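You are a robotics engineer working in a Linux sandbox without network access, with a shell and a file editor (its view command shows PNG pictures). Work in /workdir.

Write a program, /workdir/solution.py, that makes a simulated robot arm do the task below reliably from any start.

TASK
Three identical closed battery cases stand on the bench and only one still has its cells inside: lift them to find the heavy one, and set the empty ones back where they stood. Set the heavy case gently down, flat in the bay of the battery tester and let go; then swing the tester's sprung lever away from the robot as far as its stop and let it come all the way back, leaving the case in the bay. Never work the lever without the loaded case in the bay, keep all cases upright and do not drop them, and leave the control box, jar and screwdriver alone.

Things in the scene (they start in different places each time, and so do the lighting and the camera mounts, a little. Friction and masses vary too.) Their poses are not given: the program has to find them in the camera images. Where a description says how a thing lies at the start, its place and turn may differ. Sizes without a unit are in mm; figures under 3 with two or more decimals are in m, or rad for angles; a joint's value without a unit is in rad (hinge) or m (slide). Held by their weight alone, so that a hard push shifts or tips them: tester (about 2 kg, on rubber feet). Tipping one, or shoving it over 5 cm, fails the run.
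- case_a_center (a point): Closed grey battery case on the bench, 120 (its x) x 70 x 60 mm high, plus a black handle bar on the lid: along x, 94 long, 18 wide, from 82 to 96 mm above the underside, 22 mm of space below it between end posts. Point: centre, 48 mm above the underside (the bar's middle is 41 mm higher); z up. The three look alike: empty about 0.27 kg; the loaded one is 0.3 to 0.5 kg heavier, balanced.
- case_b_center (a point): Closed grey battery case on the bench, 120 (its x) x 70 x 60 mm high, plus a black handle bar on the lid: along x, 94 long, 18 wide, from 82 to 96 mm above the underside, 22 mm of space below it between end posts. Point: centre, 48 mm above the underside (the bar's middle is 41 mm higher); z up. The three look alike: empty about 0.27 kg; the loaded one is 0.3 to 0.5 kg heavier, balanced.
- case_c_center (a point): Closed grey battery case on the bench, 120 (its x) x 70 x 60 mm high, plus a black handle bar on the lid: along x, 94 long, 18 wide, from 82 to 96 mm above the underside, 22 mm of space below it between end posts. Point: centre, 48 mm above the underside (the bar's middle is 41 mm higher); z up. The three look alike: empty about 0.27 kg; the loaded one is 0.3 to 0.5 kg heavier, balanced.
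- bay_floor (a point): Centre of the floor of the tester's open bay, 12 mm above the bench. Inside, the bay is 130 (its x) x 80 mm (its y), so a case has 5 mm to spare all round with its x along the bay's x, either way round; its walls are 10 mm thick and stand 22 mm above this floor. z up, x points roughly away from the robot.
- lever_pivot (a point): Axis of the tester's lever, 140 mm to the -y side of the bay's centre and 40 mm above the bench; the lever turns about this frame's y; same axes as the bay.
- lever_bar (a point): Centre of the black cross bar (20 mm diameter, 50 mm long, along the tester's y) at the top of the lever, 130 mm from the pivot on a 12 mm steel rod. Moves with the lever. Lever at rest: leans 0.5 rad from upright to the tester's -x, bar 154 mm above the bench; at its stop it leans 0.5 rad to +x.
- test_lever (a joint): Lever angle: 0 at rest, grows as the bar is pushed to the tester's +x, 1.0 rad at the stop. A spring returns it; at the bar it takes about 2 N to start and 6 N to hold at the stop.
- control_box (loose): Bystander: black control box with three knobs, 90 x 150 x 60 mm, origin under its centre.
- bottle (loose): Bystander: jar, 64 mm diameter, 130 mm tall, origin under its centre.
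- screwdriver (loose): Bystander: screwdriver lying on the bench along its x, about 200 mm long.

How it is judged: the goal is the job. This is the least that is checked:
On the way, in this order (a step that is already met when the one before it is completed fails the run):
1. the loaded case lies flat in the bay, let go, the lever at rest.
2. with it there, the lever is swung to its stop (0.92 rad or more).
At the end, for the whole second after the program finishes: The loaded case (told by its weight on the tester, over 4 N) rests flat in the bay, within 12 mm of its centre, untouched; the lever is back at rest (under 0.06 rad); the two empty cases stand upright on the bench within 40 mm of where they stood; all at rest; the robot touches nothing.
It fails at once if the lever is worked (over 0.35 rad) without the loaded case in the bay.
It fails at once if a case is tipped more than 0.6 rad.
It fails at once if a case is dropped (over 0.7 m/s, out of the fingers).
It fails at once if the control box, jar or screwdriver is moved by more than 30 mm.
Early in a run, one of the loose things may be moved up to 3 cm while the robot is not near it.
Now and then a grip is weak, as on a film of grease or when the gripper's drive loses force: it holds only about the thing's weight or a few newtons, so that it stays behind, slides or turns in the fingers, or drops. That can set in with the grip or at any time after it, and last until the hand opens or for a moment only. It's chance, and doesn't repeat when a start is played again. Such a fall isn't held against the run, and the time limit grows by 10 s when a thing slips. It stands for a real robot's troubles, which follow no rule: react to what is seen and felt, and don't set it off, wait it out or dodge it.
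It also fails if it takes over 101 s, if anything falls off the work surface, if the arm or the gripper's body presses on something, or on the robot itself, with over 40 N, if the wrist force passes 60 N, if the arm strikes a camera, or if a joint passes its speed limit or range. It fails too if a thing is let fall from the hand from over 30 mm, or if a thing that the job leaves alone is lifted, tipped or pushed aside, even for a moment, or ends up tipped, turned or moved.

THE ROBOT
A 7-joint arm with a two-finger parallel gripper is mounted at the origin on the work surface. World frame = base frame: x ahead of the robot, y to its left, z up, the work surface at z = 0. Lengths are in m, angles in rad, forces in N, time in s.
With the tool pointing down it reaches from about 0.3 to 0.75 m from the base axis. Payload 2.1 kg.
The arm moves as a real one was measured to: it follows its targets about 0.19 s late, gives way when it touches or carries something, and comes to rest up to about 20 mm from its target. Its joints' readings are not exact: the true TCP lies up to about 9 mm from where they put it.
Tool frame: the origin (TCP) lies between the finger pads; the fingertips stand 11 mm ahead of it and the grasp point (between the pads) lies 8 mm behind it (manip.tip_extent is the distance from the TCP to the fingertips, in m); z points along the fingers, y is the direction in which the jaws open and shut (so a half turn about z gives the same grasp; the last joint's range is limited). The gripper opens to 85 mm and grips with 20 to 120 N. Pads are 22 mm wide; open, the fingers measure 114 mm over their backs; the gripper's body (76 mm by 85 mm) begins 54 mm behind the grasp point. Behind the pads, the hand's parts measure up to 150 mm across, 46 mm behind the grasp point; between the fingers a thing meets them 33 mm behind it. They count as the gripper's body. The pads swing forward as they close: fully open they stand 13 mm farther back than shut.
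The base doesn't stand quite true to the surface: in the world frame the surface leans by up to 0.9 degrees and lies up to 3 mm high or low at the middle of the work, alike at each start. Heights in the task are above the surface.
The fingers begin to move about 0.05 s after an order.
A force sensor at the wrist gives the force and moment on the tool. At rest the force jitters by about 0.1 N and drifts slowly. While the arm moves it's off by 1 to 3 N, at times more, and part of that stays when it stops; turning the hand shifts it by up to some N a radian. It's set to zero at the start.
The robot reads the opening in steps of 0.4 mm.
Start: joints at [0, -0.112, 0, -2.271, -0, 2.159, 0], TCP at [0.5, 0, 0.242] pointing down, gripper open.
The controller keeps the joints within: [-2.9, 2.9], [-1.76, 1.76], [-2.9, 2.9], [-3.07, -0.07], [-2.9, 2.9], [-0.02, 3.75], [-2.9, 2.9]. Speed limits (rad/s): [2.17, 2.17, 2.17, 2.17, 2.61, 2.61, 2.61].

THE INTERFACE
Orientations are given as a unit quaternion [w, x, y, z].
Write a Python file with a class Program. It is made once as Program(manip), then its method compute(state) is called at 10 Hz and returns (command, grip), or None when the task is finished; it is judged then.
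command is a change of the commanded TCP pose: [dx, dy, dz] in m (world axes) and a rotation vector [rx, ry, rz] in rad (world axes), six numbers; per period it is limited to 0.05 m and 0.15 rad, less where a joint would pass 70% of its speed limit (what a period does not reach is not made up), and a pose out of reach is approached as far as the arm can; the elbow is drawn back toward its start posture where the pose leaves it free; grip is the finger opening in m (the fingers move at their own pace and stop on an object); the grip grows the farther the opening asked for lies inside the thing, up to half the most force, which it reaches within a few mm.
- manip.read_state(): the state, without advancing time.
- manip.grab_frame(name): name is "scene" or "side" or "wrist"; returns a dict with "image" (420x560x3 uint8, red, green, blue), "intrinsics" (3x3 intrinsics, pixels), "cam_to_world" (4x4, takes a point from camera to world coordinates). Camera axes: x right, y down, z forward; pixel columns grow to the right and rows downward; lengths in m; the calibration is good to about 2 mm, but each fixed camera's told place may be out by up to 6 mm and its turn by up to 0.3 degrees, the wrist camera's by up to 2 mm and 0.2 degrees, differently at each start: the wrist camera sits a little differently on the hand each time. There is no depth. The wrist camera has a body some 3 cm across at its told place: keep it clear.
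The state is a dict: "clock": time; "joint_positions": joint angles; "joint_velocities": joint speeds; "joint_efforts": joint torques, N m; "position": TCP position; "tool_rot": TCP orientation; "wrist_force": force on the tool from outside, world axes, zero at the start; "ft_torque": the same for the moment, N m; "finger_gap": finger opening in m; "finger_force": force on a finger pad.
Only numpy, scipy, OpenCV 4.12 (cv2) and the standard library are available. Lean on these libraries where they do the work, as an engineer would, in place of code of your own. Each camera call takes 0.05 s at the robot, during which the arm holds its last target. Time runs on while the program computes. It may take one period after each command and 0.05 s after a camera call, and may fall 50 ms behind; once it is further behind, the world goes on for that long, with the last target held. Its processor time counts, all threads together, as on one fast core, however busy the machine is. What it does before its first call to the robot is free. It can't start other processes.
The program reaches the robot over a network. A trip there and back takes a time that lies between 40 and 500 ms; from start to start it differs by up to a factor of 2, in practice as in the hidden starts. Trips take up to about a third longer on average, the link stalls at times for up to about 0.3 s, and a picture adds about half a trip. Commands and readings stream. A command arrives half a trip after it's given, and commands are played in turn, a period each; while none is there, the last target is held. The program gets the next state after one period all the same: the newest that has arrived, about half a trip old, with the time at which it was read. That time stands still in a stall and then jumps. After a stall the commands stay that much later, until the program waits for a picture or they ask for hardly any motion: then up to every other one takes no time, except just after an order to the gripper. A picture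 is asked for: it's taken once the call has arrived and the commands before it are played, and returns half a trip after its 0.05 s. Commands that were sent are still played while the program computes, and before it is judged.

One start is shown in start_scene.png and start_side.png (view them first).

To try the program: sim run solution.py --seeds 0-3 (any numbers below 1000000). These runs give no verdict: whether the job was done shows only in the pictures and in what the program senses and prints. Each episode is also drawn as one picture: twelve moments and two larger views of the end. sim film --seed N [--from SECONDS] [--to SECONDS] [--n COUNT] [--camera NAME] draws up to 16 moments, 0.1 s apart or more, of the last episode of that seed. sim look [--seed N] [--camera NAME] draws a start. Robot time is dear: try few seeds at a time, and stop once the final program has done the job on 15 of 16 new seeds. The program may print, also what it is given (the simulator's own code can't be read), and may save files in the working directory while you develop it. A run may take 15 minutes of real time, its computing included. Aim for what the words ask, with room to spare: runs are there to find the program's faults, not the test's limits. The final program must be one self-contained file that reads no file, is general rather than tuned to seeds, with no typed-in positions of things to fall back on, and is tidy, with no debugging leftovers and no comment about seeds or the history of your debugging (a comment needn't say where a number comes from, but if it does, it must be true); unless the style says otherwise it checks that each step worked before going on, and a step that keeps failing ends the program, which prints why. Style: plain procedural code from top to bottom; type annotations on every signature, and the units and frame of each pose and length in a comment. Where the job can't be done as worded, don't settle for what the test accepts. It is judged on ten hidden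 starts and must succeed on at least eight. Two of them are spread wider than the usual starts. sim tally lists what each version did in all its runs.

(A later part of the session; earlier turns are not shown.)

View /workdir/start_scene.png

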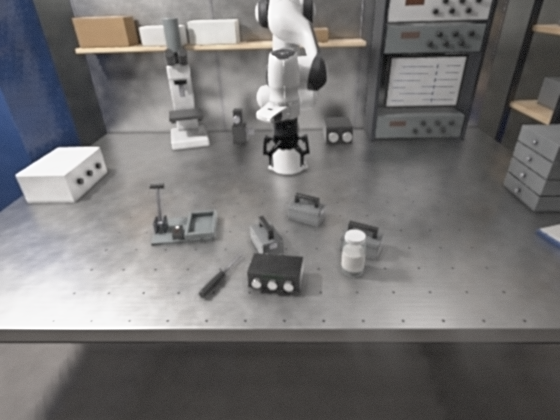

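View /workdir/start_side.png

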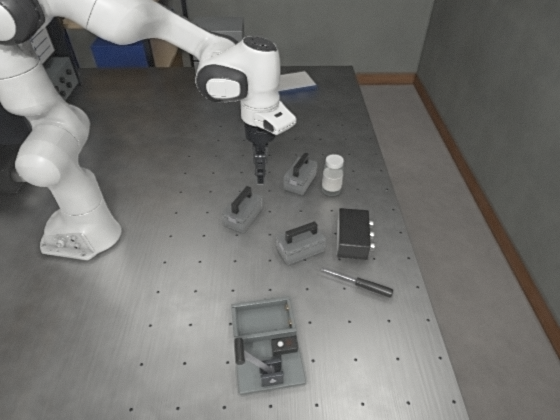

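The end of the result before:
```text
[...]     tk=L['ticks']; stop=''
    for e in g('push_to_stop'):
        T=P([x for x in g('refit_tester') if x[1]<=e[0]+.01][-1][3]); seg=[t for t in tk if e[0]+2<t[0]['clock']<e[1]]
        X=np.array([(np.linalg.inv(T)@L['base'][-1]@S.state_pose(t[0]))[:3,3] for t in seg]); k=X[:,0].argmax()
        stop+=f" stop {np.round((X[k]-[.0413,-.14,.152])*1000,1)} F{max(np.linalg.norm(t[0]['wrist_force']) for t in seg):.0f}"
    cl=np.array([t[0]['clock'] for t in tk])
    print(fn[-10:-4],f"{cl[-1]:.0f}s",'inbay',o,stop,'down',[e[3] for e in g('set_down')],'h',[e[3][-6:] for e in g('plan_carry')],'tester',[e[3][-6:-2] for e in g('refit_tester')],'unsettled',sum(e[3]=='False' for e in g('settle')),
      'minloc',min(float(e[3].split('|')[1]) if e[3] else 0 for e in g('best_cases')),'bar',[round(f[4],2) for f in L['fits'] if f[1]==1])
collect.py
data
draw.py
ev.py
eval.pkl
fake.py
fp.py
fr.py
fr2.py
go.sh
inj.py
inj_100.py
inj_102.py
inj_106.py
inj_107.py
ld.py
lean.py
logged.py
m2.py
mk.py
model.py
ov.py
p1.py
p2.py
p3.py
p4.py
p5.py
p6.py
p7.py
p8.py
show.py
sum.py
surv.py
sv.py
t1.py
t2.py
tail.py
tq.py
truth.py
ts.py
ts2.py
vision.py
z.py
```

```bash
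cd /workdir && sed -n 296,560p solution.py
```

```bash
cd /workdir && sed -n 560,768p solution.py
```

```bash
cd /workdir && cat dev/tail.py dev/ld.py; ls dev/data | tail -30; cd dev; python3 ld.py -1 | cut -c1-200 | head -60
```

```text
    strength = ndimage.gaussian_filter1d(np.log1p(slope / 0.008), 3, axis=1)
    strength -= 0.7 * ndimage.uniform_filter1d(strength, 31, axis=1)
    # Edges that fall on one another in the picture share the evidence.
    gap = centre[:, None] - centre
    side_by_side = np.abs((gap * along[:, None]).sum(axis=2)) < 0.5 * size[seen, None] ** 2
    side_by_side &= np.abs(normal @ normal.T) > 0.9
    nearness = np.exp(-((gap * normal[:, None]).sum(axis=2) / 4) ** 2)
    strength /= (nearness * side_by_side).sum(axis=1, keepdims=True)
    moved = [project(view, transform(pose @ shifted(np.eye(4), change), middles))
             for change in np.eye(6) * 1e-5]
    return strength, ((np.array(moved) - centre) * normal).sum(axis=2).T / 1e-5


def match(changes: Array, strength: Array, moves: Array) -> Array:
    """Edge score of each trial change (m, rad) of a pose; few visible edges score less."""
    columns = (changes @ moves.T - PROFILE[0]) * 2
    rows = np.broadcast_to(np.arange(len(strength)), columns.shape)
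    return sample(strength, np.stack([columns, rows], axis=-1)).sum(axis=1) / (len(strength) + 10)


def fit(views: Sequence[View], shape: Array, guess: Array, spread: Sequence[float],
        cases: Sequence[Array] = ()) -> tuple[Array, float]:
    """The world pose that lays a shape's edges best on the pictures' edges, and its edge score.
    `spread` is how far off the guess may be in its own frame: x, y, z in m, turns in rad."""
    random = np.random.default_rng(0)
    spread = np.asarray(spread) + 1e-6
    pose, score = guess, 0.0
    for scale in (1.0, 0.3):
        evidence = [edge_evidence(view, shape, pose, cases) for view in views]
        strength, moves = (np.vstack(part) for part in zip(*evidence))
        if len(strength) < 12:
            return guess, 0.0
        so_far = difference(np.linalg.inv(guess) @ pose, np.eye(4))
        changes = np.vstack([np.zeros(6), random.uniform(-scale, scale, (2500, 6)) * spread])
        for pixels in 2.5 * scale * 0.65 ** np.arange(8):
            penalty = 0.02 * (((so_far + changes) / spread) ** 2).sum(axis=1)
            best = changes[np.argsort(penalty - match(changes, strength, moves))[:20]]
            scatter = np.linalg.inv(moves.T @ moves * 4 / len(moves) / pixels ** 2
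                                    + np.diag(16 / spread ** 2))
            trials = random.normal(size=(300, 6)) @ np.linalg.cholesky(scatter).T
            changes = np.vstack([best, np.repeat(best, 15, axis=0) + trials])
        pose = pose @ shifted(np.eye(4), changes[0])
        score = float(match(changes[:1], strength, moves)[0])
    return pose, score


def plan_edges(views: Sequence[View], corner: Array, cells: Array, height: float) -> Array:
    """The pictures' edges laid on the level plane at `height`, as strength times (cos, sin) of
    twice the normal's angle. Columns run along x from `corner`, rows along y; world frame, m."""
    to_world = np.array([[CELL, 0, corner[0]], [0, CELL, corner[1]], [0, 0, height], [0, 0, 1]])
    total = np.zeros((cells[1], cells[0], 2), np.float32)
    for view in views:
        image, valid = (cv2.warpPerspective(layer, view.matrix @ to_world, cells.tolist(),
                                            flags=cv2.INTER_LINEAR | cv2.WARP_INVERSE_MAP)
                        for layer in (view.image, view.valid))
        valid = cv2.erode(valid, np.ones((3, 3))) > 0.99
        dx, dy = (cv2.Sobel(image, -1, *order, scale=1 / 8) for order in ((1, 0), (0, 1)))
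        power = (dx * dx + dy * dy).sum(axis=2)
        edges = np.stack([(dx * dx - dy * dy).sum(axis=2), (2 * dx * dy).sum(axis=2)], axis=-1)
        total += edges * (valid / (power + 0.04 ** 2))[..., None]
    return total


def top_outline(shape: Array) -> tuple[Array, Array]:
    """Points round a shape's top faces (own frame, m) and the angles of the normals there, rad."""
    points, angles = [], []
    for box in shape:
        middles, spans = edge_pieces(box, CELL / 2)
        top = middles[:, 2] == box[5]
        points.append(middles[top])
        angles.append(np.where(spans[top, 0] > 0, np.pi / 2, 0))
    return np.vstack(points), np.concatenate(angles)


def search(views: Sequence[View], outline: tuple[Array, Array], centre: Sequence[float],
           reach: Sequence[float], yaws: Array, count: int) -> list[Array]:
    """The `count` likeliest upright world poses of an outline, on the level of `centre` (world
    frame, m), within `reach` (x, y in m) of it and at one of `yaws` (rad)."""
    points, angles = outline
    pad = int(np.linalg.norm(points[:, :2], axis=1).max() / CELL) + 2
    half = np.ceil(np.asarray(reach) / CELL).astype(int)
    corner = np.asarray(centre[:2]) - (half + pad) * CELL
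    scores = np.zeros((len(yaws), 2 * half[1] + 1, 2 * half[0] + 1), np.float32)
    for height in np.unique(points[:, 2]):
        edges = plan_edges(views, corner, 2 * (half + pad) + 1, centre[2] + height)
        level = points[:, 2] == height
        for score, yaw in zip(scores, yaws):
            at = np.rint(transform(make_pose([0, 0, 0], yaw), points[level]) / CELL).astype(int)
            twice = 2 * (angles[level] + yaw)
            template = np.zeros((2 * pad + 1, 2 * pad + 1, 2), np.float32)
            np.add.at(template, (at[:, 1] + pad, at[:, 0] + pad),
                      np.c_[np.cos(twice), np.sin(twice)])
            score += cv2.matchTemplate(edges, template, cv2.TM_CCORR)
    best = scores.max(axis=0)
    rows, columns = np.nonzero(best == ndimage.maximum_filter(best, 9))
    order = np.argsort(-best[rows, columns])[:count]
    return [make_pose([centre[0] + (column - half[0]) * CELL, centre[1] + (row - half[1]) * CELL,
                       centre[2]], yaws[scores[:, row, column].argmax()])
            for row, column in zip(rows[order], columns[order])]


def handle_contrast(view: View, case: Array) -> float:
    """How much darker (log brightness) the handle of a case at a world pose is than its lid."""
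    shades = []
    on_handle, on_lid = (-0.004, 0.004), (-0.028, -0.02, 0.02, 0.028)   # y, case frame, m
    for sides, height in ((on_handle, CASE[1, 5]), (on_lid, CASE[0, 5])):
        points = transform(case, np.array([[x, y, height] for x in np.linspace(-0.04, 0.04, 9)
                                           for y in sides]))
        pixels = project(view, points)[None]
        seen = (sample(view.valid, pixels)[0] > 0.99) & ~hidden(view, points, CASE, case, -0.0004)
        if seen.sum() < 5:
            return 0.0
        shades.append(np.percentile(sample(view.image, pixels)[0, seen].mean(axis=1), 70))
    return float(shades[1] - shades[0])


def best_cases(views: Sequence[View], guesses: Sequence[Array],
               spread: Sequence[float]) -> list[tuple[Array, float]]:
    """Fit a case at each guessed world pose, as `fit` does: the convincing poses with their
    scores, best first. A case whose handle is not dark scores less."""
    fits = [fit(views, CASE, guess, spread) for guess in guesses]
    fits = [(pose, score * min(1.0, handle_contrast(views[0], pose) / 0.15))
            for pose, score in fits]
    return sorted((item for item in fits if item[1] > GOOD_FIT), key=lambda item: -item[1])


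def refit_tester(view: View, guess: Array, reach: float,
                 cases: Sequence[Array]) -> tuple[Array, float]:
    """The tester's world pose within `reach` m of a guess, and its edge score. `cases` are the
    world poses of cases that may hide it."""
    guesses = search([view], top_outline(TESTER[:6]), guess[:3, 3], (reach, reach),
                     yaw_of(guess) + np.arange(-0.32, 0.33, 0.04), 3)
    fits = [fit([view], TESTER, pose, (0.007, 0.007, 0.002, 0.004, 0.004, 0.04), cases)
            for pose in [upright(guess), *guesses]]
    return max(fits, key=lambda item: item[1])


# ------------------------------------------------------------------ motion

def tcp(arm: Arm) -> Array:
    """The measured TCP pose, world frame."""
    return arm.base @ state_pose(arm.state)


def state_pose(state: dict) -> Array:
    """The TCP pose in a state, the robot's base frame."""
    pose = make_pose(state["position"])
    pose[:3, :3] = Rotation.from_quat(state["tool_rot"], scalar_first=True).as_matrix()
    return pose


def force(arm: Arm, periods: int) -> Array:
    """Mean wrist force over the last periods, world axes, N."""
    return np.mean(arm.forces[-periods:], axis=0)


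def has_handle(arm: Arm) -> bool:
    """Whether the fingers stand as far apart as a handle is wide."""
    return HANDLE_GAP[0] < arm.state["finger_gap"] < HANDLE_GAP[1]


def jacobians(state: dict) -> tuple[Array, Array]:
    """Motion of the TCP and of the flange (m, rad; the robot's base axes) per rad of each joint."""
    frames = [np.eye(4)]
    for (a, d, twist), angle in zip(LINKS, state["joint_positions"]):
        link = shifted(np.eye(4), [a, 0, 0, twist, 0, 0]) @ make_pose([0, 0, d], angle)
        frames.append(frames[-1] @ link)
    axes, origins = np.array(frames)[1:, :3, 2], np.array(frames)[1:, :3, 3]
    at_tcp, at_flange = (np.c_[np.cross(axes, point - origins), axes].T
                         for point in (state["position"], origins[-1] + FLANGE * axes[-1]))
    return at_tcp, at_flange


def tick(arm: Arm, wanted: Array, servo: Array) -> Step:
    """One period towards a wanted TCP pose (world frame). The `servo` parts of the arm's error
    against the pose wanted `lag` periods ago are integrated into the command, and the command
    leads by most of what the arm's springs need to overcome the joints' friction."""
    before = shifted(arm.trail[-1], arm.bias)
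    error = difference(arm.trail[-min(arm.lag, len(arm.trail))], tcp(arm))
    if arm.fresh:
        limit = np.repeat([0.03, 0.06], 3)   # m, rad
        arm.bias = np.clip(arm.bias + 0.55 / arm.lag * servo * error, -limit, limit)
    aim = shifted(wanted, arm.bias)
    at_tcp, at_flange = jacobians(arm.state)
    joint_step = np.linalg.pinv(at_tcp) @ difference(aim, before)
    arm.heading = np.clip(arm.heading + joint_step / 0.006, -1, 1)
    springs = JOINT_SPRINGS + at_flange.T @ FLANGE_SPRINGS @ at_flange
    lead = at_tcp @ np.linalg.solve(springs, 0.8 * FRICTION * arm.heading)
    target = shifted(np.linalg.inv(arm.base) @ aim, lead)
    command = difference(target, arm.sent)
    arm.sent = target
    arm.trail.append(wanted)
    state = yield command, arm.grip
    arm.state, arm.fresh = state, state["clock"] > arm.state["clock"]
    arm.forces.append(np.array(state["wrist_force"]))


def wait(arm: Arm, periods: int, servo: Array = NOTHING) -> Step:
    """Keep the wanted pose for some periods."""
    for _ in range(periods):
        yield from tick(arm, arm.trail[-1], servo)


def follow(arm: Arm, path: Callable[[float], Array], speed: float, servo: Array,
           stop: Optional[Callable[[], bool]] = None) -> Step:
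    """Run smoothly along a path (0..1 -> TCP pose, world frame) at a mean `speed` in m/s.
    Returns False if `stop` cut it short."""
    poses = [path(part) for part in np.linspace(0, 1, 9)]
    changes = np.array([difference(after, before) for before, after in zip(poses, poses[1:])])
    length = np.linalg.norm(changes[:, :3], axis=1).sum()
    turn = np.linalg.norm(changes[:, 3:], axis=1).sum()
    duration = max(length / speed, turn / 0.65, np.sqrt(6 * length / 1.2))
    for part in np.linspace(0, 1, int(duration / PERIOD) + 2)[1:]:
        if stop is not None and stop():
            return False
        yield from tick(arm, path(part * part * (3 - 2 * part)), servo)
    return True


def glide(arm: Arm, goal: Array, speed: float, servo: Array,
          stop: Optional[Callable[[], bool]] = None) -> Step:
    """Run straight to a TCP pose (world frame) at a mean `speed` in m/s; as `follow`."""
    start = arm.trail[-1]
    change = difference(goal, start)
    return (yield from follow(arm, lambda part: shifted(start, part * change), speed, servo, stop))


def settle(arm: Arm, tolerance: float, patience: float) -> Step:
    """Servo until the TCP rests within `tolerance` m of the wanted pose, for at most `patience`
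    s."""
    yield from wait(arm, arm.lag - 1, ALL)
    for _ in range(round(patience / PERIOD)):
        before = tcp(arm)
        yield from wait(arm, 1, ALL)
        error = np.abs(difference(arm.trail[-1], tcp(arm)))
        moved = np.linalg.norm(difference(tcp(arm), before)[:3])
        if max(error[:3].max(), 0.06 * error[3:].max(), 2 * moved) < tolerance:
            return


def look(arm: Arm) -> View:
    """Take a wrist picture."""
    frame = arm.manip.grab_frame("wrist")
    arm.state = arm.manip.read_state()
    return make_view(frame, arm.base, OPEN_OUTLINE if arm.grip == OPEN else SHUT_OUTLINE)


def look_from(arm: Arm, pose: Array) -> Step:
    """Take the empty hand to a TCP pose (world frame) and return the wrist picture from there."""
    arm.grip = OPEN
    yield from glide(arm, pose, 0.25, NOTHING)
    yield from wait(arm, 4, ALL)
    return look(arm)


def above(pose: Array, height: float) -> Array:
    """The world TCP pose that points down, `height` m over a thing's world pose."""
    return raised(upright(pose), height) @ DOWN


def back_off(arm: Arm) -> Step:
    """Open the fingers and rise until they are clear of everything."""
    arm.grip = AJAR
    for _ in range(arm.lag + 15):
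        yield from wait(arm, 1)
```

```text
        yield from wait(arm, 1)
        if arm.state["finger_gap"] > AJAR - 0.006:
            break
    else:
        raise Failure("the fingers do not open")
    here = arm.trail[-1]
    yield from glide(arm, raised(here, max(0.03, HOVER_HEIGHT - here[2, 3])), 0.15, NOTHING)


# ------------------------------------------------------------------ finding things

def clearance(positions: Array, yaws: Array, shape: Array, pose: Array) -> Array:
    """Level gap (m) between a case at each of the world positions (x, y in m) and yaws (rad) and
    the first box of a shape at a world pose; 0 where they overlap."""
    rim = edge_pieces(CASE[:1], 0.014)[0]
    rim = rim[rim[:, 2] == 0] @ [1, 1j, 0]
    points = (positions @ [1, 1j])[..., None] + np.exp(1j * yaws)[..., None] * rim
    points = (points - pose[:2, 3] @ [1, 1j]) * np.exp(-1j * yaw_of(pose))
    x0, x1, y0, y1 = shape[0, :4]
    out_x = np.maximum(np.maximum(x0 - points.real, points.real - x1), 0)
    out_y = np.maximum(np.maximum(y0 - points.imag, points.imag - y1), 0)
    return np.hypot(out_x, out_y).min(axis=-1)


def over_tester(case: Array, tester: Array) -> bool:
    """Whether a case's centre is over the tester or within 15 mm of it; both are world poses."""
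    centre = transform(np.linalg.inv(tester), case[:3, 3])[:2]
    return bool(np.all((centre > TESTER[0, 0:4:2] - 0.015) & (centre < TESTER[0, 1:4:2] + 0.015)))


def look_at_tester(arm: Arm, guess: Array, cases: Sequence[Array]) -> Step:
    """Look at the tester from close above its guessed world pose: the view, its pose and score."""
    station = make_pose([0.02, -0.04, 0.28]) @ DOWN   # TCP, tester frame, m: bay and lever in view
    view = yield from look_from(arm, upright(guess) @ station)
    return (view, *refit_tester(view, guess, 0.075, cases))


def level_world(arm: Arm, view: View) -> None:
    """Level the world frame on the bench, seen in a view whose frame is still the robot's base."""
    bench = bench_plane(view)
    if bench is None:
        print("The bench's holes do not show; taking it as level with the robot's base.")
        return
    arm.base = np.linalg.inv(bench)
    arm.trail = [arm.base @ pose for pose in arm.trail]


def fixed_views(arm: Arm) -> list[View]:
    """Take the fixed cameras' pictures, and learn the link's delay from how long they take."""
    frames, clocks = [], []
    for name in ("scene", "side"):
        frames.append(arm.manip.grab_frame(name))
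        clocks.append(arm.manip.read_state()["clock"])
    trip = (clocks[1] - clocks[0] - 0.05) / 1.5   # a picture takes 0.05 s and 1.5 trips
    arm.lag = max(4, round((0.28 + trip) / PERIOD))
    return [make_view(frame, np.eye(4), None) for frame in frames]


def find_bystanders(fixed: Sequence[View]) -> list[tuple[Array, Array]]:
    """Shapes and world poses of the bystanders tall enough to be in a carried case's way."""
    around = np.linspace(0, 2 * np.pi, 100, endpoint=False)
    lid = np.c_[0.029 * np.cos(around), 0.029 * np.sin(around), np.full(100, JAR[0, 5])]
    jar = search(fixed, (lid, around), BENCH_CENTRE, BENCH_REACH, np.zeros(1), 1)[0]
    box = search(fixed, top_outline(CONTROL_BOX), BENCH_CENTRE, BENCH_REACH,
                 np.arange(0, np.pi, 0.2), 1)[0]
    return [(JAR, jar), (CONTROL_BOX, box)]


def spot_tester(fixed: Sequence[View]) -> Array:
    """The tester's rough world pose, from the fixed cameras."""
    guesses = search(fixed, top_outline(TESTER[:5]), BENCH_CENTRE, BENCH_REACH,
                     np.arange(-0.8, 0.81, 0.08), 6)
    fits = [[fit([view], TESTER, guess, (0.012, 0.012, 0, 0, 0, 0.07)) for view in fixed]
            for guess in guesses]
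    pair = max(fits, key=lambda pair: sum(score for _, score in pair))
    return max(pair, key=lambda item: item[1])[0]


def find_cases(arm: Arm, fixed: Sequence[View], tester: Array) -> Step:
    """Look from one station after another, starting where the arm is, until three cases are found
    that the fixed cameras see too: their world poses. `tester` is a world pose."""
    found: list[tuple[Array, float]] = []
    for number, station in enumerate(SURVEY_STATIONS):
        view = (yield from look_from(arm, make_pose(station) @ DOWN)) if number else look(arm)
        if number:
            fixed = fixed_views(arm)
        guesses = search([view], top_outline(CASE[:2]), (station[0] + 0.03, station[1], 0.0),
                         (0.27, 0.38), np.arange(0, np.pi, 0.1), 30)
        guesses = [pose for pose in guesses
                   if handle_contrast(view, pose) > 0.05 and not over_tester(pose, tester)][:14]
        for pose, score in best_cases([view], guesses, (0.006, 0.006, 0.002, 0, 0, 0.08)):
            echoes = [fit([other], CASE, pose, (0.014, 0.014, 0, 0, 0, 0.04))[1] for other in fixed]
            found.append((pose, (score + float(np.mean(echoes))) / 2))
        cases: list[Array] = []
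        for pose, score in sorted(found, key=lambda item: -item[1]):
            if score > SURE_FIT and all(distance(pose, other) > 0.075 for other in cases):
                cases.append(pose)
        if len(cases) >= 3:
            return cases[:3]
    raise Failure("fewer than three cases are to be seen")


def survey(arm: Arm) -> Step:
    """Find everything on the bench: returns the Scene."""
    arm.mount = np.linalg.inv(tcp(arm)) @ look(arm).camera
    level_world(arm, (yield from look_from(arm, make_pose(SURVEY_STATIONS[0]) @ DOWN)))
    fixed = fixed_views(arm)
    guess = spot_tester(fixed)
    cases = yield from find_cases(arm, fixed, guess)
    _, tester, score = yield from look_at_tester(arm, guess, cases)
    if score < GOOD_FIT:
        raise Failure("the tester is not to be seen")
    return Scene(tester, cases, find_bystanders(fixed))


def leaning_cases(views: Sequence[View], near: Array) -> list[tuple[Array, float]]:
    """World poses and scores, best first, that a case may have that has come down on the tester
    near a world pose: flat on its floor or its walls, or leaning on a wall."""
    spread = (0.008, 0.008, 0.008, 0.12, 0.1, 0.08)   # m and rad, case frame
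    halfway = (BAY_FLOOR + BAY_RIM) / 2
    stances = [(BAY_FLOOR, 0, 0), (BAY_RIM, 0, 0), (halfway, -0.36, 0), (halfway, 0.36, 0),
               (halfway, 0, -0.2), (halfway, 0, 0.2)]   # height in m, roll and pitch in rad
    handle = make_pose([0, 0, CASE[1, 5]])
    guesses = []
    for height, roll, pitch in stances:
        lean = handle @ shifted(np.eye(4), [0, 0, 0, roll, pitch, 0]) @ np.linalg.inv(handle)
        guesses += [pose @ lean for pose in search(
            views, top_outline(CASE[1:2]), [*near[:2, 3], height], (0.07, 0.07),
            yaw_of(near) + np.arange(-0.8, 0.81, 0.1), 3)]
    fits = best_cases(views, guesses, spread)
    # Leaning shifts a case towards its high side: try every stance again round the best places.
    guesses = [make_pose([*pose[:2, 3], height], yaw_of(pose))
               @ shifted(np.eye(4), [-pitch * shift, roll * shift, 0, roll, pitch, 0])
               for pose in [near, *(pose for pose, _ in fits[:2])]
               for height, roll, pitch in stances for shift in (0.025, 0.06)]
    return sorted(fits + best_cases(views, guesses, spread), key=lambda item: -item[1])


def locate_case(arm: Arm, scene: Scene, index: int) -> Step:
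    """Look at a case from close above, bring its world pose up to date and return that."""
    others = scene.cases[:index] + scene.cases[index + 1:]
    misses = 0
    for _ in range(TRIES):
        # Take it the way round that suits the bay, unless that is a near thing and the hand
        # already stands the other way.
        heading = 0.85 * yaw_of(scene.tester) + 0.15 * yaw_of(tcp(arm))
        guess = facing(upright(scene.cases[index]), heading)
        view = yield from look_from(arm, above(guess, HOVER_HEIGHT + 0.06 * min(misses, 2)))
        turns = np.arange(0, np.pi, 0.1) if misses else np.arange(-0.6, 0.61, 0.1)
        reach = 0.05 * (1 + misses)   # m
        guesses = search([view], top_outline(CASE[:2]), [*guess[:2, 3], 0], (reach, reach),
                         yaw_of(guess) + turns, 2 + 3 * misses)
        views, fits = [view], []
        if clearance(guess[:2, 3], np.array(yaw_of(guess)), TESTER, scene.tester) < 0.01:
            # It may lean on the tester: its height and tilt take a second point of view.
            aside = make_pose([-0.03, 0.12, HOVER_HEIGHT + 0.03]) @ DOWN   # TCP, case frame, m
            views.append((yield from look_from(arm, guess @ aside)))
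            fits = leaning_cases(views, guess)
        fits += best_cases(views, [guess, *guesses], (0.008, 0.008, 0.003, 0.01, 0.01, 0.08))
        fits = [item for item in fits if all(distance(item[0], other) > 0.06 for other in others)]
        if not fits:
            misses += 1
            continue
        scene.cases[index] = facing(max(fits, key=lambda item: item[1])[0], yaw_of(guess))
        if distance(scene.cases[index], guess) < 0.04 and not misses:
            return scene.cases[index]
        misses = 0
    raise Failure("a case is not to be found upright near where it was")


# ------------------------------------------------------------------ handling cases

def case_in_hand(arm: Arm, view: View) -> Optional[Array]:
    """Pose of the held case in the tool frame; None if no case is seen there. It may have slid
    down the pads, but it hangs balanced below them and so stays square to the hand."""
    tool = view.camera @ np.linalg.inv(arm.mount)
    fits = [fit([view], CASE, tool @ DOWN @ make_pose([0, 0, -GRASP_HEIGHT - slide]),
                (0.008, 0.004, 0.005, 0.003, 0.003, 0.015)) for slide in (0.0, 0.01, 0.02)]
    case, score = max(fits, key=lambda item: item[1])
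    return np.linalg.inv(tool) @ case if has_handle(arm) and score > GOOD_FIT else None


def set_down(arm: Arm, hold: Hold, seat: Array) -> Step:
    """Lower the held case slowly towards a seat (the case's world pose) until it is borne.
    Returns how far above the seat it stands then, m; None if it left the fingers."""
    goal = seat @ np.linalg.inv(hold.in_hand)

    def borne() -> float:
        return float(force(arm, 2)[2] - hold.tare[2] + hold.weight)

    while has_handle(arm):
        if borne() > 0.6 * hold.weight:
            yield from wait(arm, arm.lag)
            if borne() > 0.7 * hold.weight and has_handle(arm):
                return tcp(arm)[2, 3] - goal[2, 3]
        if arm.trail[-1][2, 3] < goal[2, 3] - 0.04:
            raise Failure("nothing bears the case where it is to stand")
        free = tcp(arm)[2, 3] > goal[2, 3] + 0.004 and borne() < 0.3 * hold.weight
        yield from tick(arm, raised(arm.trail[-1], -0.008 / arm.lag), LEVEL if free else NOTHING)
    return None


def reach_handle(arm: Arm, grasp: Array) -> Step:
    """Bring the fingers down on both sides of a handle to a TCP pose (world frame). Returns False
    if they meet something on the way or do not get there."""
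    hover = grasp @ make_pose([0, 0, GRASP_HEIGHT - HOVER_HEIGHT])   # back along the fingers, m
    close = grasp @ make_pose([0, 0, -0.06])
    arm.grip = AJAR
    if distance(arm.trail[-1], grasp) > 0.03:
```

```text

# ---- dev logging
import pickle as _pk, time as _t, inspect as _i
np.set_printoptions(precision=4,suppress=True,linewidth=200)
_L={'ticks':[],'frames':[],'fits':[],'ev':[],'base':[]}; _A=[None]; _M=[None]
def _now(): return round(_M[0].read_state()['clock'],1)
def _pp(p): return f"{p[:3,3]*1000} rp {p[2,1]:.3f} {-p[2,0]:.3f} yaw {yaw_of(p):.3f}" 
_tick=tick
def tick(arm,w,s):
    _A[0]=arm; _L['base'].append(arm.base)
    yield from _tick(arm,w,s)
    _L['ticks'].append((arm.state,w,arm.bias.copy(),arm.grip,arm.sent))
_fit=fit
def fit(views,shape,guess,spread,cases=()):
    p,s=_fit(views,shape,guess,spread,cases); _L['fits'].append((len(_L['frames'])-1,len(shape),guess,p,s,list(cases))); return p,s
def _wrap(name):
    f=globals()[name]
    def fmt(r):
        if isinstance(r,np.ndarray) and r.shape==(4,4): return _pp(r)
        if isinstance(r,View): return ''
        if isinstance(r,(tuple,list)): return ' | '.join(fmt(x) for x in r)
        if isinstance(r,Scene): return fmt([p for _,p in r.bystanders])
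        if isinstance(r,np.ndarray): return str(np.round(r,3).tolist())
        if isinstance(r,float): return f'{r:.4f}'
        return str(r)
    if _i.isgeneratorfunction(f):
        def g(*a,**k):
            t=_now(); r=yield from f(*a,**k); _L['ev'].append((t,_now(),name,fmt(r),len(_L['frames'])-1,len(_L['ticks']))); return r
    else:
        def g(*a,**k):
            t=_now(); r=f(*a,**k); _L['ev'].append((t,_now(),name,fmt(r),len(_L['frames'])-1,len(_L['ticks']))); return r
    globals()[name]=g
for _n in 'bench_plane survey find_cases refit_tester locate_case case_in_hand set_down lift_case plan_carry carry put_back lower_into_bay load_bay work_lever settle best_cases sits_in_bay push_to_stop'.split():
    if _n in globals(): _wrap(_n)
class _Man:
    def __init__(s,m): s.m=m; s.tip_extent=m.tip_extent
    def read_state(s): return s.m.read_state()
    def grab_frame(s,n):
        f=s.m.grab_frame(n); _L['frames'].append((n,f,s.m.read_state())); return f
_P=Program
class Program(_P):
    def __init__(s,m): _M[0]=m; super().__init__(_Man(m)); s.fn=f'/workdir/dev/data/r{_t.time_ns()}.pkl'; print(s.fn); s.f=open(s.fn,'wb'); s.n={k:0 for k in _L}
    def compute(s,st):
        try: return super().compute(st)
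        finally:
            _pk.dump({k:v[s.n[k]:] for k,v in _L.items()},s.f); s.f.flush(); s.n={k:len(v) for k,v in _L.items()}
import pickle,sys,glob,numpy as np
sys.path.insert(0,'/workdir')
np.set_printoptions(precision=4,suppress=True,linewidth=220)
def load(fn):
    if fn.lstrip('-').isdigit() and len(fn)<4: fn=sorted(glob.glob('/workdir/dev/data/r*.pkl'))[int(fn)]
    L={}; f=open(fn,'rb')
    while True:
        try: d=pickle.load(f)
        except EOFError: return L
        for k,v in d.items(): L.setdefault(k,[]).extend(v)
if __name__=='__main__':
    import solution as S
    L=load(sys.argv[1])
    if len(sys.argv)==2:
        for e in L['ev']: print(e[0],e[1],e[2],f'f{e[4]}',e[3])
    else:
        for st,w,b,g,*_ in L['ticks']:
            P=L['base'][-1]@S.state_pose(st)
            if float(sys.argv[2])<=st['clock']<=float(sys.argv[3]):
                e=S.difference(P,w)*1000
                print(f"{st['clock']:.1f}",np.round(P[:3,3]*1000,1),'err',np.round(e,1),'bias',np.round(b*1000).astype(int),'F',np.round(st['wrist_force'],1),round(st['finger_gap']*1000,1),round(st['finger_force']))
r1799219170589489642.pkl
r1799219173198360447.pkl
r1799219173614427622.pkl
r1799219177331024351.pkl
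r1799219200982704031.pkl
r1799219201945311784.pkl
r1799219203165311581.pkl
r1799219205742635967.pkl
r1799219223071831554.pkl
r1799219224646766971.pkl
r1799219225670970710.pkl
r1799219228813158472.pkl
r1799219248260581283.pkl
r1799219251368929398.pkl
r1799219252923323635.pkl
r1799219255678087271.pkl
r1799219389441467168.pkl
r1799219389570030300.pkl
r1799219389578017820.pkl
r1799219389732191631.pkl
r1799219488593791848.pkl
r1799219491187893233.pkl
r1799219500474130420.pkl
r1799219533258512286.pkl
r1799219754006010098.pkl
r1799219852667878807.pkl
r1799219941371556850.pkl
r1799220104055669334.pkl
r1799220233871137746.pkl
r1799220848847121631.pkl
2.0 2.0 bench_plane f1 [ 0.      0.     -9.8447] rp -0.007 -0.026 yaw 0.000
3.6 3.8 best_cases f4 [481.7027 298.4775   0.6866] rp 0.000 0.000 yaw 0.629 | 0.7818 | [443.0689 124.6328   0.0698] rp -0.000 0.000 yaw 0.877 | 0.7449 | [682.7703  94.3376   0.0026] rp 0.000 0.000 yaw
3.1 3.9 find_cases f4 [443.0689 124.6328   0.0698] rp -0.000 0.000 yaw 0.877 | [481.7027 298.4775   0.6866] rp 0.000 0.000 yaw 0.629 | [682.7703  94.3376   0.0026] rp 0.000 0.000 yaw 0.490
5.9 6.1 refit_tester f5 [ 459.5856 -138.2414   -0.2295] rp 0.000 0.001 yaw -0.188 | 0.7636
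0.0 6.2 survey f5 [664. 225.   0.] rp 0.000 -0.000 yaw 0.000 | [811.   0.   0.] rp 0.000 -0.000 yaw 0.200
8.5 8.6 best_cases f6 [442.3816 132.6539   0.7238] rp 0.000 -0.001 yaw 0.892 | 0.8591 | [442.4222 132.8618   0.3334] rp 0.001 -0.002 yaw 0.898 | 0.8588
6.2 8.6 locate_case f6 [442.3816 132.6539   0.7238] rp 0.000 -0.001 yaw 0.892
10.3 10.7 settle f6 None
12.3 13.1 settle f6 None
13.3 13.3 case_in_hand f7 [-0.056   1.0348 77.3057] rp -0.000 0.000 yaw 0.003
8.6 13.7 lift_case f7 [-0.056   1.0348 77.3057] rp -0.000 0.000 yaw 0.003 | 6.7901 | [0.236, 0.353, 0.297]
13.7 13.8 plan_carry f7 [[0.443, 0.132, 0.889], [0.449, 0.042, 0.53], [0.454, -0.048, 0.171], [0.46, -0.138, -0.188]] | 0.0700
13.7 16.5 carry f7 True
16.5 16.9 settle f7 None
17.2 17.2 case_in_hand f8 [11.9454  1.6019 75.5218] rp -0.000 0.000 yaw 0.001
17.2 17.3 refit_tester f8 [ 460.3744 -134.5341   -0.6174] rp 0.000 0.000 yaw -0.186 | 0.7403
18.0 19.0 set_down f8 None
16.5 19.0 lower_into_bay f8 False
22.6 22.9 best_cases f10 [ 451.3682 -134.2719   22.9768] rp 0.005 0.204 yaw -0.240 | 0.8597 | [ 456.5681 -131.1747   30.7459] rp 0.024 0.002 yaw -0.147 | 0.6334 | [ 445.8175 -134.2331   18.5716] rp 0.
22.9 23.5 best_cases f10 [ 451.8431 -134.2032   22.7182] rp 0.008 0.199 yaw -0.237 | 0.8635 | [ 451.7713 -134.2154   22.7172] rp 0.008 0.199 yaw -0.236 | 0.8586 | [ 451.4686 -133.9511   22.9553] rp 0.
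23.5 23.5 best_cases f10 [ 465.4146 -138.333    13.3158] rp -0.002 0.001 yaw -0.231 | 0.6264 | [ 466.4101 -139.404    -0.5479] rp 0.003 -0.001 yaw -0.152 | 0.5874
20.1 23.5 locate_case f10 [ 451.8431 -134.2032   22.7182] rp 0.008 0.199 yaw -0.237
26.1 26.6 settle f10 None
28.3 29.1 settle f10 None
29.4 29.4 case_in_hand f11 [ 1.1225  0.4803 83.9256] rp -0.000 -0.000 yaw 0.001
23.5 29.8 lift_case f11 [ 1.1225  0.4803 83.9256] rp -0.000 -0.000 yaw 0.001 | 6.9786 | [0.061, 0.185, 0.165]
29.8 29.9 plan_carry f11 [[0.452, -0.135, -0.238], [0.455, -0.135, -0.221], [0.458, -0.135, -0.203], [0.46, -0.135, -0.186]] | 0.0700
29.8 30.8 carry f11 True
30.8 31.5 settle f11 None
31.8 31.8 case_in_hand f12 [ 0.4336  1.2154 81.3942] rp 0.000 0.000 yaw 0.002
31.8 31.9 refit_tester f12 [ 460.357  -135.0759   -0.8361] rp 0.001 0.000 yaw -0.185 | 0.7042
32.5 35.8 set_down f12 -0.0005
30.8 35.8 lower_into_bay f12 True
38.3 38.5 refit_tester f13 [ 459.7727 -138.1901   -0.6321] rp 0.000 -0.000 yaw -0.192 | 0.7250
38.5 38.5 best_cases f13 [ 459.1408 -140.7714   12.107 ] rp -0.003 -0.001 yaw -0.179 | 0.6788
38.5 38.5 sits_in_bay f13 True
13.7 38.5 load_bay f13 None
40.4 41.0 settle f13 None
38.5 51.0 push_to_stop f13 True
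52.6 52.8 refit_tester f14 [ 459.7727 -138.1901   -0.6321] rp 0.000 -0.000 yaw -0.192 | 0.7490
52.8 52.8 best_cases f14 [ 458.8665 -141.5375   12.3139] rp -0.002 -0.001 yaw -0.171 | 0.6744
52.8 52.8 sits_in_bay f14 True
38.5 52.8 work_lever f14 None
```

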